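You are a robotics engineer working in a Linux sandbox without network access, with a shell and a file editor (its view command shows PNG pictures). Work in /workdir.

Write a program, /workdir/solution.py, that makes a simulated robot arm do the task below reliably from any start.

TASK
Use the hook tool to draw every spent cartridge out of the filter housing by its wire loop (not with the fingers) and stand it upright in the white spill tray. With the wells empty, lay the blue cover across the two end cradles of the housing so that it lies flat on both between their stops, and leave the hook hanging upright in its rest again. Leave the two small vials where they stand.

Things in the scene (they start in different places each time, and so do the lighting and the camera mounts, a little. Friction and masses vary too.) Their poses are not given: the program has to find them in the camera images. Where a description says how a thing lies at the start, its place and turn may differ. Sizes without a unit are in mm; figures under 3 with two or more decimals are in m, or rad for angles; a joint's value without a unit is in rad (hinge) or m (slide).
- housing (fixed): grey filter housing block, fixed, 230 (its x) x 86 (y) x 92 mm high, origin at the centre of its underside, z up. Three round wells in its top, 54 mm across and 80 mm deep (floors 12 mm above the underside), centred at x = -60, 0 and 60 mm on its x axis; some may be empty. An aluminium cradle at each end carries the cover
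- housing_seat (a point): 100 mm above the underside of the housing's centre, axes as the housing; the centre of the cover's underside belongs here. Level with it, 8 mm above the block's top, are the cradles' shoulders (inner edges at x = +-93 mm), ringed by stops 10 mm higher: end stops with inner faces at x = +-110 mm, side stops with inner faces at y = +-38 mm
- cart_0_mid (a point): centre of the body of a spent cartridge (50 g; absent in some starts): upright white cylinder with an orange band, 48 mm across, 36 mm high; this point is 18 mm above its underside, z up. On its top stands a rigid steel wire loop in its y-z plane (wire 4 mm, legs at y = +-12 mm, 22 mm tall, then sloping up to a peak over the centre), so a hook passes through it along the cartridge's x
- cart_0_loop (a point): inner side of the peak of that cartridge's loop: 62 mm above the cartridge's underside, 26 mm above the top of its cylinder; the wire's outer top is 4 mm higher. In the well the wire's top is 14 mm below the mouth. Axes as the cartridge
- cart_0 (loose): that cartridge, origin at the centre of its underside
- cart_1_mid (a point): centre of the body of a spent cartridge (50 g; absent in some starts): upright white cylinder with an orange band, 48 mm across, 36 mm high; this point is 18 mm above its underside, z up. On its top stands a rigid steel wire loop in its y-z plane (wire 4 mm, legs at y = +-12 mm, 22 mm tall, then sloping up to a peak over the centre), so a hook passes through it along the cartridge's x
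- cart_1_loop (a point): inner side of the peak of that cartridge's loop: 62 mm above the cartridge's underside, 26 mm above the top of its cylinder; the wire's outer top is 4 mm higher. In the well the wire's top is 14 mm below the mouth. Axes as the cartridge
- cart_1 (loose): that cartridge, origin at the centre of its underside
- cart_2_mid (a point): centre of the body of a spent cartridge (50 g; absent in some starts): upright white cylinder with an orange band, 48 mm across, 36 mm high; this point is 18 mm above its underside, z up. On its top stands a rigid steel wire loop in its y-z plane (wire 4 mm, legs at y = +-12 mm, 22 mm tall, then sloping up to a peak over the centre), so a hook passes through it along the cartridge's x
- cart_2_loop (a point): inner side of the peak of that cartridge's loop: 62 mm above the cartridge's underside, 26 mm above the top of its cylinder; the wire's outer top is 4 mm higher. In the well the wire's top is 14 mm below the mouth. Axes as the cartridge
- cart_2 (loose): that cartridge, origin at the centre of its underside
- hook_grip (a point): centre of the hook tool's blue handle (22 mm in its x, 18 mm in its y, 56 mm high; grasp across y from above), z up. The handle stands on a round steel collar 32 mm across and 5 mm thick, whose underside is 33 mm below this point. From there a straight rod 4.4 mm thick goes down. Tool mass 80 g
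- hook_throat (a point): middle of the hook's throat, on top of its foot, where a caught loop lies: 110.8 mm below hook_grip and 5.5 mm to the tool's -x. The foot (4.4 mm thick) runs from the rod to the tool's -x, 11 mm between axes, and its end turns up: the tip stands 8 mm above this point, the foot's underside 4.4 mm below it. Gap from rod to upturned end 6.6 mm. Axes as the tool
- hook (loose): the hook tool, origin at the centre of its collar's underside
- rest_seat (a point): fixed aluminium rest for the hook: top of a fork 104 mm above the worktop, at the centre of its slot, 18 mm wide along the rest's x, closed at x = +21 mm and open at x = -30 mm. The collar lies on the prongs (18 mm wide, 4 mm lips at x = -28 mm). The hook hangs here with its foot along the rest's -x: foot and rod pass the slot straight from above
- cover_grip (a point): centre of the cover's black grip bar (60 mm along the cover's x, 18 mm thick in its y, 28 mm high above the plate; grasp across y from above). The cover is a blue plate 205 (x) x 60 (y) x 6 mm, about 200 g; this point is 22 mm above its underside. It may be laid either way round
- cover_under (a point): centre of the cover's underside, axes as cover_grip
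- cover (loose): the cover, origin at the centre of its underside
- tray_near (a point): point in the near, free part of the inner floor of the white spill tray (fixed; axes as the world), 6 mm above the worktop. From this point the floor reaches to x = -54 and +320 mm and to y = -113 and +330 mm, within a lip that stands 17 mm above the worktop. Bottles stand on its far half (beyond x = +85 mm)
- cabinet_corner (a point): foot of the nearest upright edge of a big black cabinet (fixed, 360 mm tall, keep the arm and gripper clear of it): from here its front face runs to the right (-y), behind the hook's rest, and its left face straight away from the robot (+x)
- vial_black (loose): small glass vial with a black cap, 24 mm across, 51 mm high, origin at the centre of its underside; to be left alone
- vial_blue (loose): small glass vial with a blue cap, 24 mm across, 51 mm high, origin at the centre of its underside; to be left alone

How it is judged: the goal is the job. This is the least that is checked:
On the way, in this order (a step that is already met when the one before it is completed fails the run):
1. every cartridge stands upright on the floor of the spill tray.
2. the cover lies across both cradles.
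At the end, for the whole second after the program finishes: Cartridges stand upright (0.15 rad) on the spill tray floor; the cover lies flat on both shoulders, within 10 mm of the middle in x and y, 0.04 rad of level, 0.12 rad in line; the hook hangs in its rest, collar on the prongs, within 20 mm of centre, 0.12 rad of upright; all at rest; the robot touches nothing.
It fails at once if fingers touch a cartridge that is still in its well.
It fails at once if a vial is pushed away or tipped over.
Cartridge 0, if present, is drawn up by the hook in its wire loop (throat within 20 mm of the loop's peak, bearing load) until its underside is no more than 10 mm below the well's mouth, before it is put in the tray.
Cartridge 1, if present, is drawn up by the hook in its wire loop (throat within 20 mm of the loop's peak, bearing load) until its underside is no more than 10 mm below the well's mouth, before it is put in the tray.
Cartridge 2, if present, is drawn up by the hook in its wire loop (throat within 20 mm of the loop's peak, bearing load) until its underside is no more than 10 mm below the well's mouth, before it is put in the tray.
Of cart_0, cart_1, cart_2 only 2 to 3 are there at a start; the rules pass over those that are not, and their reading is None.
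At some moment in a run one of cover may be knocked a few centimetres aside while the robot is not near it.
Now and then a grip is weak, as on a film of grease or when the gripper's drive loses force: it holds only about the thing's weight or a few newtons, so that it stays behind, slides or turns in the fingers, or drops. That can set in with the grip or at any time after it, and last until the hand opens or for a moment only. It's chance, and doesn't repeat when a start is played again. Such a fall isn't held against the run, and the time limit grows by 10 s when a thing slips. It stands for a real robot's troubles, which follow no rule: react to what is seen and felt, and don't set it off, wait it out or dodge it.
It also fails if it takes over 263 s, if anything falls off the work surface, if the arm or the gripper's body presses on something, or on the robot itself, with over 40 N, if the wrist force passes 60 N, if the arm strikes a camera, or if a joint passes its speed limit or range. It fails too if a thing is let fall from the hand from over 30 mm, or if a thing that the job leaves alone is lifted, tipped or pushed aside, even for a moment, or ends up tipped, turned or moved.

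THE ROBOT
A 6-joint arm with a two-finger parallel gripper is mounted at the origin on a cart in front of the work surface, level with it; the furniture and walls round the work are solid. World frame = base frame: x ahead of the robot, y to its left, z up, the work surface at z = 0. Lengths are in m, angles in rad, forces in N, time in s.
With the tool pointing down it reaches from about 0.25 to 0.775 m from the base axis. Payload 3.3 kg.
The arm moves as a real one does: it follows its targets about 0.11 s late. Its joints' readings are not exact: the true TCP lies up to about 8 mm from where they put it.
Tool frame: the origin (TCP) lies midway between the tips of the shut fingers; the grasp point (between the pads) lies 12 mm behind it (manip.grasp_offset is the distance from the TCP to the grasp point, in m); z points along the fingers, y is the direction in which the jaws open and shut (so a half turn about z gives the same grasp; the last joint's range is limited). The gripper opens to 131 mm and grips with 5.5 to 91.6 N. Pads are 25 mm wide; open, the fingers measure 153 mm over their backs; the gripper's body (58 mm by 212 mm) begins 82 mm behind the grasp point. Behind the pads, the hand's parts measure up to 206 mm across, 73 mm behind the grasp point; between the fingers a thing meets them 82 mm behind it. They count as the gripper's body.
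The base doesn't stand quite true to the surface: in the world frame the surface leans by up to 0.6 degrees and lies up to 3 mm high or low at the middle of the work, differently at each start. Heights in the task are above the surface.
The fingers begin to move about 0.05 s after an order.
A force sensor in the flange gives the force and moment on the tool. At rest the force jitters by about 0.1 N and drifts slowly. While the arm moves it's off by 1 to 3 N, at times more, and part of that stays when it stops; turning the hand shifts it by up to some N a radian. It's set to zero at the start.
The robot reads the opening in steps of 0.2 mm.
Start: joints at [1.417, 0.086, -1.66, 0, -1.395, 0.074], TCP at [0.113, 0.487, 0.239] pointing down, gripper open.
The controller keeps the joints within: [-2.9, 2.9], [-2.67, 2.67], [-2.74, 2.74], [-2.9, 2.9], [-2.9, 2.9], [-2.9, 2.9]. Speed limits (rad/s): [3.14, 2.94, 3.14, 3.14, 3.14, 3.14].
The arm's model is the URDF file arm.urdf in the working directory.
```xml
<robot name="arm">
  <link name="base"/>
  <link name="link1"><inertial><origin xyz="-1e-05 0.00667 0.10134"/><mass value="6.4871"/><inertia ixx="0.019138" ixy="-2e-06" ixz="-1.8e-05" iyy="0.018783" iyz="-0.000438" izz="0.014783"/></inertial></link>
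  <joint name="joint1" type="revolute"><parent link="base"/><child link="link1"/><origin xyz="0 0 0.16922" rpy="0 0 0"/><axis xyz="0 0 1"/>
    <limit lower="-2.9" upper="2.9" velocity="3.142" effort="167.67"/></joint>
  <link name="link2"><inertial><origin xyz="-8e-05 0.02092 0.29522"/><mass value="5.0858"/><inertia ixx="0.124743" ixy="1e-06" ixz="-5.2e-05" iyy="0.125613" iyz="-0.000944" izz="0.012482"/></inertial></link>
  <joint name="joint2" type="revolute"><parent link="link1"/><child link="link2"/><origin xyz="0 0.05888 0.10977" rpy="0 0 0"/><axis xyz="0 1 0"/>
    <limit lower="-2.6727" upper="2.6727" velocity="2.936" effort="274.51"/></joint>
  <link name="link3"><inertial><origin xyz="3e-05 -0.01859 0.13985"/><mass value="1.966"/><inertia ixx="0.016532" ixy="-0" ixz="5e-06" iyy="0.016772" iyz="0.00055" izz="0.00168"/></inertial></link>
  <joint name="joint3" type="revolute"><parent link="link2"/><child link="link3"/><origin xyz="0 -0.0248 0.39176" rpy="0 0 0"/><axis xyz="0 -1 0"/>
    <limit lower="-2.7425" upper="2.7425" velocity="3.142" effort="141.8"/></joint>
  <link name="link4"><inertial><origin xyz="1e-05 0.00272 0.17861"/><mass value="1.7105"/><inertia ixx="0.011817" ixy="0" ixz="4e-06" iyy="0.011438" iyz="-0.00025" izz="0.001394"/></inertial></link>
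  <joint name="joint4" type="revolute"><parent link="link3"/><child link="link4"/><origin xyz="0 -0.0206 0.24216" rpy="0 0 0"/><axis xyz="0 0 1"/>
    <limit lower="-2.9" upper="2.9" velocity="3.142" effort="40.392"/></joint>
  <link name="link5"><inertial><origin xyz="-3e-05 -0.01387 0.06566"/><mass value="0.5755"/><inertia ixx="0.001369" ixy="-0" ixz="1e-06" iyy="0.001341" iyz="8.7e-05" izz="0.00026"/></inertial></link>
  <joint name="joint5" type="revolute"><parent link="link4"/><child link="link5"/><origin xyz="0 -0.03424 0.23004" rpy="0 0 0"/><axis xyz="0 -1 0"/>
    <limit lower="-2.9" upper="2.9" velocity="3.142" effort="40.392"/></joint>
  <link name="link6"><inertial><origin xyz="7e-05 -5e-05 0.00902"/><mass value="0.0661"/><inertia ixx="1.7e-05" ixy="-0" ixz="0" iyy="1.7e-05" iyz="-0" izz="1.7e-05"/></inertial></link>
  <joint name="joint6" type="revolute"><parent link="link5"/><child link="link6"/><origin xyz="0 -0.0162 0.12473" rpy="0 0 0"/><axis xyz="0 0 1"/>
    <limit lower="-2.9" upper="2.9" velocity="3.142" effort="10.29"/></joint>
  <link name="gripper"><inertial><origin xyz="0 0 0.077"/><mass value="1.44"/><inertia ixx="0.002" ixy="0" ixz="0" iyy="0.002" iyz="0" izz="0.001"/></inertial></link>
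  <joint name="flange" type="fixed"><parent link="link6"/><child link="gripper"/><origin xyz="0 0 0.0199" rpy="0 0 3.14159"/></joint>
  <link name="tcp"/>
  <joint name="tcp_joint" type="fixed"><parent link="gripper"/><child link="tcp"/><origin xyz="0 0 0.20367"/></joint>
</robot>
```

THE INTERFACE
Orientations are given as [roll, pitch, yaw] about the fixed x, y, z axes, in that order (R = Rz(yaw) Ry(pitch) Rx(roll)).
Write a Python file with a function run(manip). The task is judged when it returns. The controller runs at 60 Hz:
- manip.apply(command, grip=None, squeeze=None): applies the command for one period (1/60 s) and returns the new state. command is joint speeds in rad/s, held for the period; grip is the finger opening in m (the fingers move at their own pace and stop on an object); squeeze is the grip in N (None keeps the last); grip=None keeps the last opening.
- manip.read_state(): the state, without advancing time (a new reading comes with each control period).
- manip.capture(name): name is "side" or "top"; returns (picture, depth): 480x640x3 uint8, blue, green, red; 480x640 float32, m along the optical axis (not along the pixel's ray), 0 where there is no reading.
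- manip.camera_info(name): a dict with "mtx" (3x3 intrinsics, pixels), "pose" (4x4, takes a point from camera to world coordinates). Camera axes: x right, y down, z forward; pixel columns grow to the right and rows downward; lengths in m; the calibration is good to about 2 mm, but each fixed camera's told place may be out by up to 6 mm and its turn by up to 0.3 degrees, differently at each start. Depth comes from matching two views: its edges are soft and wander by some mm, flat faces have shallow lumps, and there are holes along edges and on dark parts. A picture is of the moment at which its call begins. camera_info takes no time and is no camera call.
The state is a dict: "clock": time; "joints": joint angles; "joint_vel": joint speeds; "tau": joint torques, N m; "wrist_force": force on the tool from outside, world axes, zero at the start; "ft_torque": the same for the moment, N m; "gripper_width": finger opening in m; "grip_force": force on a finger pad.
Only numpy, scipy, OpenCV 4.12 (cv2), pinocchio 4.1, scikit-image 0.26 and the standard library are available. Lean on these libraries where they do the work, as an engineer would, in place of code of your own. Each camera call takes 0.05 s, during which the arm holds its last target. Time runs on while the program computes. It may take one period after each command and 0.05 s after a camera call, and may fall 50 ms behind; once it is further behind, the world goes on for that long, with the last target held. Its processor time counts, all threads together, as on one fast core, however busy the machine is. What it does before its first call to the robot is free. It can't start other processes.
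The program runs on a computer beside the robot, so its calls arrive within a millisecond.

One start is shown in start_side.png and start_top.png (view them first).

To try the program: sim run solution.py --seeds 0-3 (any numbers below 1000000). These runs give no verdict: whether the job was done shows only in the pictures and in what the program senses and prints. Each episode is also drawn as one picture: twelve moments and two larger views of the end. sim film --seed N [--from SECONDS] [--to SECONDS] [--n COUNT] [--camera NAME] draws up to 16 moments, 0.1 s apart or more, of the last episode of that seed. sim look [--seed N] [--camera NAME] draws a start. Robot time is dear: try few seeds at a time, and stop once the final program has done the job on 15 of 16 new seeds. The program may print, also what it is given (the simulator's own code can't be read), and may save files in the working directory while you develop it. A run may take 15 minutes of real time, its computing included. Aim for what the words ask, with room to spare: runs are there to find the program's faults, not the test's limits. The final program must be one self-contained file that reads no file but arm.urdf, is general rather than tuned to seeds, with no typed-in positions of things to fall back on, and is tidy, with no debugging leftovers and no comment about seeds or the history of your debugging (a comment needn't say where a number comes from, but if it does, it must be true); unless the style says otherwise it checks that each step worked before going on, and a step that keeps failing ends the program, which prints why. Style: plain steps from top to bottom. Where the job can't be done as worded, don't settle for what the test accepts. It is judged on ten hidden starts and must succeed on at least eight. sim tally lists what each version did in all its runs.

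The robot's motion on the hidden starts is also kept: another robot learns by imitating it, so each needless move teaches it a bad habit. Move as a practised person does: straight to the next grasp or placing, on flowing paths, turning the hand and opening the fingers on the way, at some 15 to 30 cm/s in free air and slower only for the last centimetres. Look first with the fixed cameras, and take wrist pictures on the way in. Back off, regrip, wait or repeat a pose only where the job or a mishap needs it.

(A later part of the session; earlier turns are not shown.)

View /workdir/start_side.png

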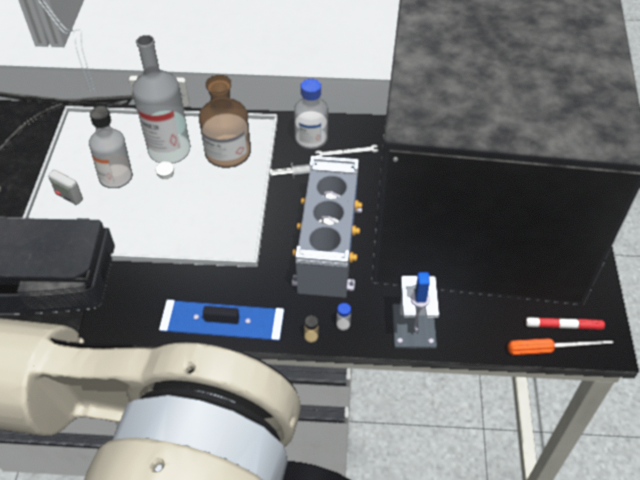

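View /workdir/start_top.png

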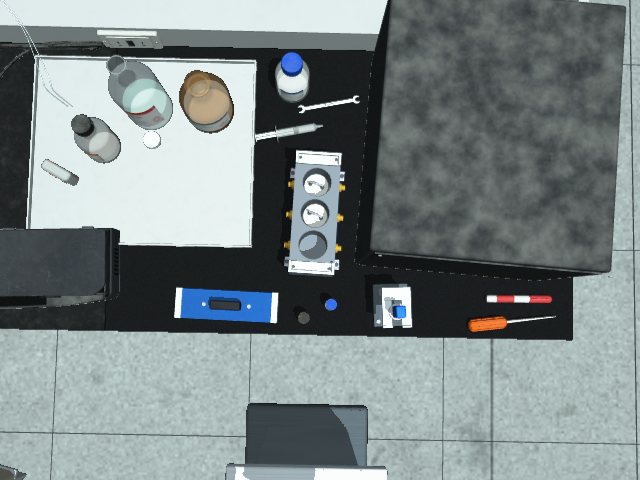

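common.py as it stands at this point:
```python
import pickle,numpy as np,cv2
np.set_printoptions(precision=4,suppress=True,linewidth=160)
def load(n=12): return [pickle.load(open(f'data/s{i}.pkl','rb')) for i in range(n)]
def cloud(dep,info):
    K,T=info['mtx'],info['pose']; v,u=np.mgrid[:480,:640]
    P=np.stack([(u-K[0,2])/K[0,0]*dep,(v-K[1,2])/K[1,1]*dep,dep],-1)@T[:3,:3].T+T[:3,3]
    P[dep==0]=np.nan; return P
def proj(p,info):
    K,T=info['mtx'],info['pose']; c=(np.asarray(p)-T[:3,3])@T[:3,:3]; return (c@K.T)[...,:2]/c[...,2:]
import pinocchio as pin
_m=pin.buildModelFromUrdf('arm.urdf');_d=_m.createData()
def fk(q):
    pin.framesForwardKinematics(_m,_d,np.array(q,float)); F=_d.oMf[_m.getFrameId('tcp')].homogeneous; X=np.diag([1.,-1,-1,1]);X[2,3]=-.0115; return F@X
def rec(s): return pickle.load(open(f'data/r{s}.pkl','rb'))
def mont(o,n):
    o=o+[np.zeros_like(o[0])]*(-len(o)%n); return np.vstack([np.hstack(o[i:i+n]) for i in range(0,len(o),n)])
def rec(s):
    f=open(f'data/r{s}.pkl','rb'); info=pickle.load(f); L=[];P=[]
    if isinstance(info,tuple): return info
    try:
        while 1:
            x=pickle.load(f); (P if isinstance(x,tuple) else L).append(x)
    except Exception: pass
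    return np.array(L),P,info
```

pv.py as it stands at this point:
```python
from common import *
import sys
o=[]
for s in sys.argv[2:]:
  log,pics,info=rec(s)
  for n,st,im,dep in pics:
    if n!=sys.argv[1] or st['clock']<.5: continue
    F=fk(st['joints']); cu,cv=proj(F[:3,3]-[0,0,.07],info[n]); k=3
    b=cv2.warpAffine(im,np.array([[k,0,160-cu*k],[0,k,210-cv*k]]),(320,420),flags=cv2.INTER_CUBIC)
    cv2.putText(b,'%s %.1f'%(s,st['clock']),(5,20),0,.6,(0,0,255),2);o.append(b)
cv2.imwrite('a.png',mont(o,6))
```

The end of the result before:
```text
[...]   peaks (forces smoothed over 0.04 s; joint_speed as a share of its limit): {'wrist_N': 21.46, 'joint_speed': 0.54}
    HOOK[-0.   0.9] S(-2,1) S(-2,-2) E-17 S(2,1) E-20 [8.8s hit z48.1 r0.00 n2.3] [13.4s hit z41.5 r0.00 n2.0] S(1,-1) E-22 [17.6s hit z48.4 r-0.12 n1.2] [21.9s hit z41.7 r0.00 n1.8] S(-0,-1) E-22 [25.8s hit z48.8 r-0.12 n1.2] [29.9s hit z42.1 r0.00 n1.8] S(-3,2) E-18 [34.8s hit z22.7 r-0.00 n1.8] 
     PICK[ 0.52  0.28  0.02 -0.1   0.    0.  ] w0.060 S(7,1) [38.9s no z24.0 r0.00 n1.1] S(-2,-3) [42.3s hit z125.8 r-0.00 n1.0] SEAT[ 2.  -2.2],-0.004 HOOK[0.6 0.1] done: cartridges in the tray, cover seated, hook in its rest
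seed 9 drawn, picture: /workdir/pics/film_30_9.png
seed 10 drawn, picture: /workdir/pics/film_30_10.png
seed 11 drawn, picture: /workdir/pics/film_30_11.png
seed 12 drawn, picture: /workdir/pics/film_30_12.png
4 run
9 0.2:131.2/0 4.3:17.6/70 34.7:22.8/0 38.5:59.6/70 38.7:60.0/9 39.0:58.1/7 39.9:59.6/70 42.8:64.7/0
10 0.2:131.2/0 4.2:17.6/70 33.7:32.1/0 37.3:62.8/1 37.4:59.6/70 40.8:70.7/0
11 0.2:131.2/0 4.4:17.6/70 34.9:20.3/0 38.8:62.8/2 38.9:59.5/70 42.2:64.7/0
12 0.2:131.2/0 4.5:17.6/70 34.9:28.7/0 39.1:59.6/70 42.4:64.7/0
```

```bash
cd /workdir; python3 - <<'E'
from common import *
L,P,I=rec(9)
for r in L[(L[:,0]>38.4)&(L[:,0]<40.1)][::2]: print('%.2f'%r[0],fk(r[1:7])[:3,3].round(4),r[7:10].round(1),r[10:13].round(2),r[13:].round(4))
E
python3 pv.py side 10 11
```

View /workdir/a.png

View /workdir/pics/film_30_11.png

```text
38.41 [0.4801 0.2451 0.0242] [-1.8 -2.2 -0.1] [ 0.01 -0.02  0.05] [0.0739 0.    ]
38.44 [0.4801 0.2451 0.0242] [-1.8 -2.1 -0.4] [ 0.01 -0.02  0.05] [0.0667 0.    ]
38.48 [0.4801 0.2451 0.0242] [-0.3 -9.1  2.2] [-0.63 -0.15  0.07] [ 0.0596 67.221 ]
38.51 [0.4801 0.2451 0.0242] [-2.  -2.  -0.1] [ 0.04 -0.01  0.06] [ 0.0596 70.0002]
38.54 [0.4801 0.2451 0.0242] [-2.3 -2.  -0.2] [0.08 0.   0.04] [ 0.0596 69.9992]
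38.58 [0.4801 0.2451 0.0242] [-2.2 -1.7 -0.1] [0.08 0.01 0.04] [ 0.0596 69.9992]
38.61 [0.4801 0.2451 0.0242] [-2.3 -1.7 -0.2] [0.08 0.02 0.05] [ 0.0596 69.9993]
38.64 [0.4801 0.2451 0.0242] [-2.1 -2.1  0. ] [ 0.07 -0.02  0.04] [ 0.0596 52.4453]
38.67 [0.4801 0.2451 0.0242] [-2.  -1.8  0.1] [0.04 0.   0.08] [ 0.06   16.5987]
38.71 [0.4801 0.2451 0.0242] [-2.2 -2.1 -0.1] [ 0.04 -0.02  0.09] [0.06  6.767]
38.74 [0.4801 0.2451 0.0244] [-1.5 -1.8 -1.8] [ 0.11 -0.04  0.07] [0.06   5.3072]
38.77 [0.4796 0.2448 0.0253] [-1.  -1.4 -1.9] [ 0.17 -0.08  0.04] [0.06   5.0095]
38.81 [0.4785 0.2442 0.0271] [-1.8 -0.9 -1.6] [ 0.14 -0.04  0.05] [0.06   4.9392]
38.84 [0.4774 0.2435 0.0299] [-2.1 -1.8 -1.5] [0.06 0.03 0.05] [0.06   4.9229]
38.88 [0.477  0.2433 0.0333] [-3.2 -2.2 -1.5] [0.01 0.05 0.05] [0.06   4.9198]
38.91 [0.4774 0.2436 0.0368] [-3.1 -2.8 -0. ] [-0.1   0.02  0.06] [0.06   4.9177]
38.94 [0.4784 0.2442 0.0397] [-2.8 -2.7  0.7] [-0.08 -0.01  0.06] [0.0598 4.9118]
38.98 [0.4795 0.2448 0.0416] [-2.  -2.   0.8] [-0.01 -0.07  0.06] [0.0596 4.8618]
39.01 [0.4801 0.2451 0.0422] [-0.9 -3.5  4.9] [-0.34 -0.15  0.05] [0.0578 4.8807]
39.04 [0.4803 0.2453 0.0425] [-3.2 -3.1 21.4] [-0.26  0.12  0.05] [ 0.0558 11.4709]
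39.08 [0.4805 0.2455 0.0426] [-3.8 -1.1  8.8] [0.13 0.26 0.04] [0.0563 4.0356]
39.11 [0.4805 0.2455 0.0426] [-2.5 -2.7 -0.7] [-0.08  0.03  0.06] [0.0603 0.    ]
39.14 [0.4805 0.2455 0.0426] [-1.5 -1.7  0.1] [ 0.02 -0.04  0.04] [0.0664 0.    ]
39.17 [0.4805 0.2455 0.0426] [-2.3 -2.1 -0.5] [ 0.02 -0.01  0.05] [0.0732 0.    ]
39.21 [0.4805 0.2455 0.0426] [-2.2 -1.9 -0.9] [ 0.02 -0.01  0.06] [0.0806 0.    ]
39.24 [0.4805 0.2455 0.0426] [-2.  -2.  -0.3] [ 0.03 -0.04  0.05] [0.0864 0.    ]
39.27 [0.4805 0.2455 0.0426] [-1.9 -2.  -0.5] [ 0.01 -0.02  0.05] [0.0892 0.    ]
39.31 [0.4805 0.2455 0.0426] [-1.9 -2.1 -0.5] [ 0.01 -0.01  0.05] [0.0906 0.    ]
39.34 [0.4805 0.2455 0.0426] [-1.7 -2.  -0.6] [ 0.02 -0.02  0.06] [0.0914 0.    ]
39.38 [0.4805 0.2455 0.0426] [-1.7 -1.9 -0.5] [ 0.01 -0.02  0.05] [0.0917 0.    ]
39.41 [0.4805 0.2455 0.0426] [-2.1 -2.1 -0.5] [ 0.01 -0.01  0.05] [0.0919 0.    ]
39.44 [0.4805 0.2455 0.0426] [-1.7 -2.1 -0.6] [ 0.   -0.03  0.06] [0.0919 0.    ]
39.48 [0.4805 0.2455 0.0426] [-2.  -2.  -0.2] [ 0.01 -0.02  0.04] [0.0919 0.    ]
39.51 [0.4807 0.2456 0.0426] [-2.2 -2.1 -0.3] [-0.    0.02  0.07] [0.0919 0.    ]
39.54 [0.4813 0.246  0.0423] [-2.6 -2.1 -0.3] [ 0.   -0.01  0.06] [0.0921 0.    ]
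39.58 [0.4819 0.2464 0.0416] [-2.  -1.8  0.2] [ 0.03 -0.02  0.06] [0.0921 0.    ]
39.61 [0.4823 0.2466 0.0404] [-1.5 -1.9  0.3] [ 0.03 -0.05  0.05] [0.0921 0.    ]
39.64 [0.4824 0.2466 0.0388] [-1.9 -2.4  0.5] [ 0.03 -0.04  0.05] [0.0921 0.    ]
39.67 [0.4821 0.2465 0.0369] [-2.1 -2.3  0.1] [ 0.02 -0.02  0.05] [0.0911 0.    ]
39.71 [0.4817 0.2462 0.0347] [-2.2 -1.6 -0.5] [ 0.02 -0.01  0.06] [0.0869 0.    ]
39.74 [0.4813 0.246  0.0326] [-2.  -1.6 -0.6] [ 0.   -0.01  0.05] [0.081 0.   ]
39.77 [0.4809 0.2457 0.0306] [-2.2 -2.2 -0.6] [ 0.01 -0.02  0.05] [0.0739 0.    ]
39.81 [0.4805 0.2455 0.0288] [-2.7 -2.4 -0.8] [ 0.01 -0.01  0.07] [0.0667 0.    ]
39.84 [0.4803 0.2453 0.0273] [-6.4 -2.8 41.3] [0.17 0.46 0.05] [ 0.0596 62.1258]
39.88 [0.4804 0.2453 0.0272] [-13.1  -7.   61. ] [-1.1   2.43  0.03] [ 0.0596 70.0212]
39.91 [0.4804 0.2453 0.0273] [-15.2  -9.2  56.4] [-1.56  2.91  0.03] [ 0.0596 70.0193]
39.94 [0.4804 0.2453 0.0273] [-15.5  -9.   56.4] [-1.55  2.92  0.04] [ 0.0596 70.0194]
39.98 [0.4804 0.2453 0.0273] [-15.3  -9.1  56.6] [-1.55  2.92  0.04] [ 0.0596 70.0192]
40.01 [0.4804 0.2453 0.0273] [-15.5  -8.8  56.5] [-1.55  2.91  0.03] [ 0.0596 70.0192]
40.04 [0.4804 0.2453 0.0273] [-15.2  -9.   56.5] [-1.55  2.92  0.04] [ 0.0596 70.0193]
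40.08 [0.4804 0.2453 0.0273] [-13.5  -8.4  50.9] [-1.46  2.55  0.04] [ 0.0596 70.0174]
```

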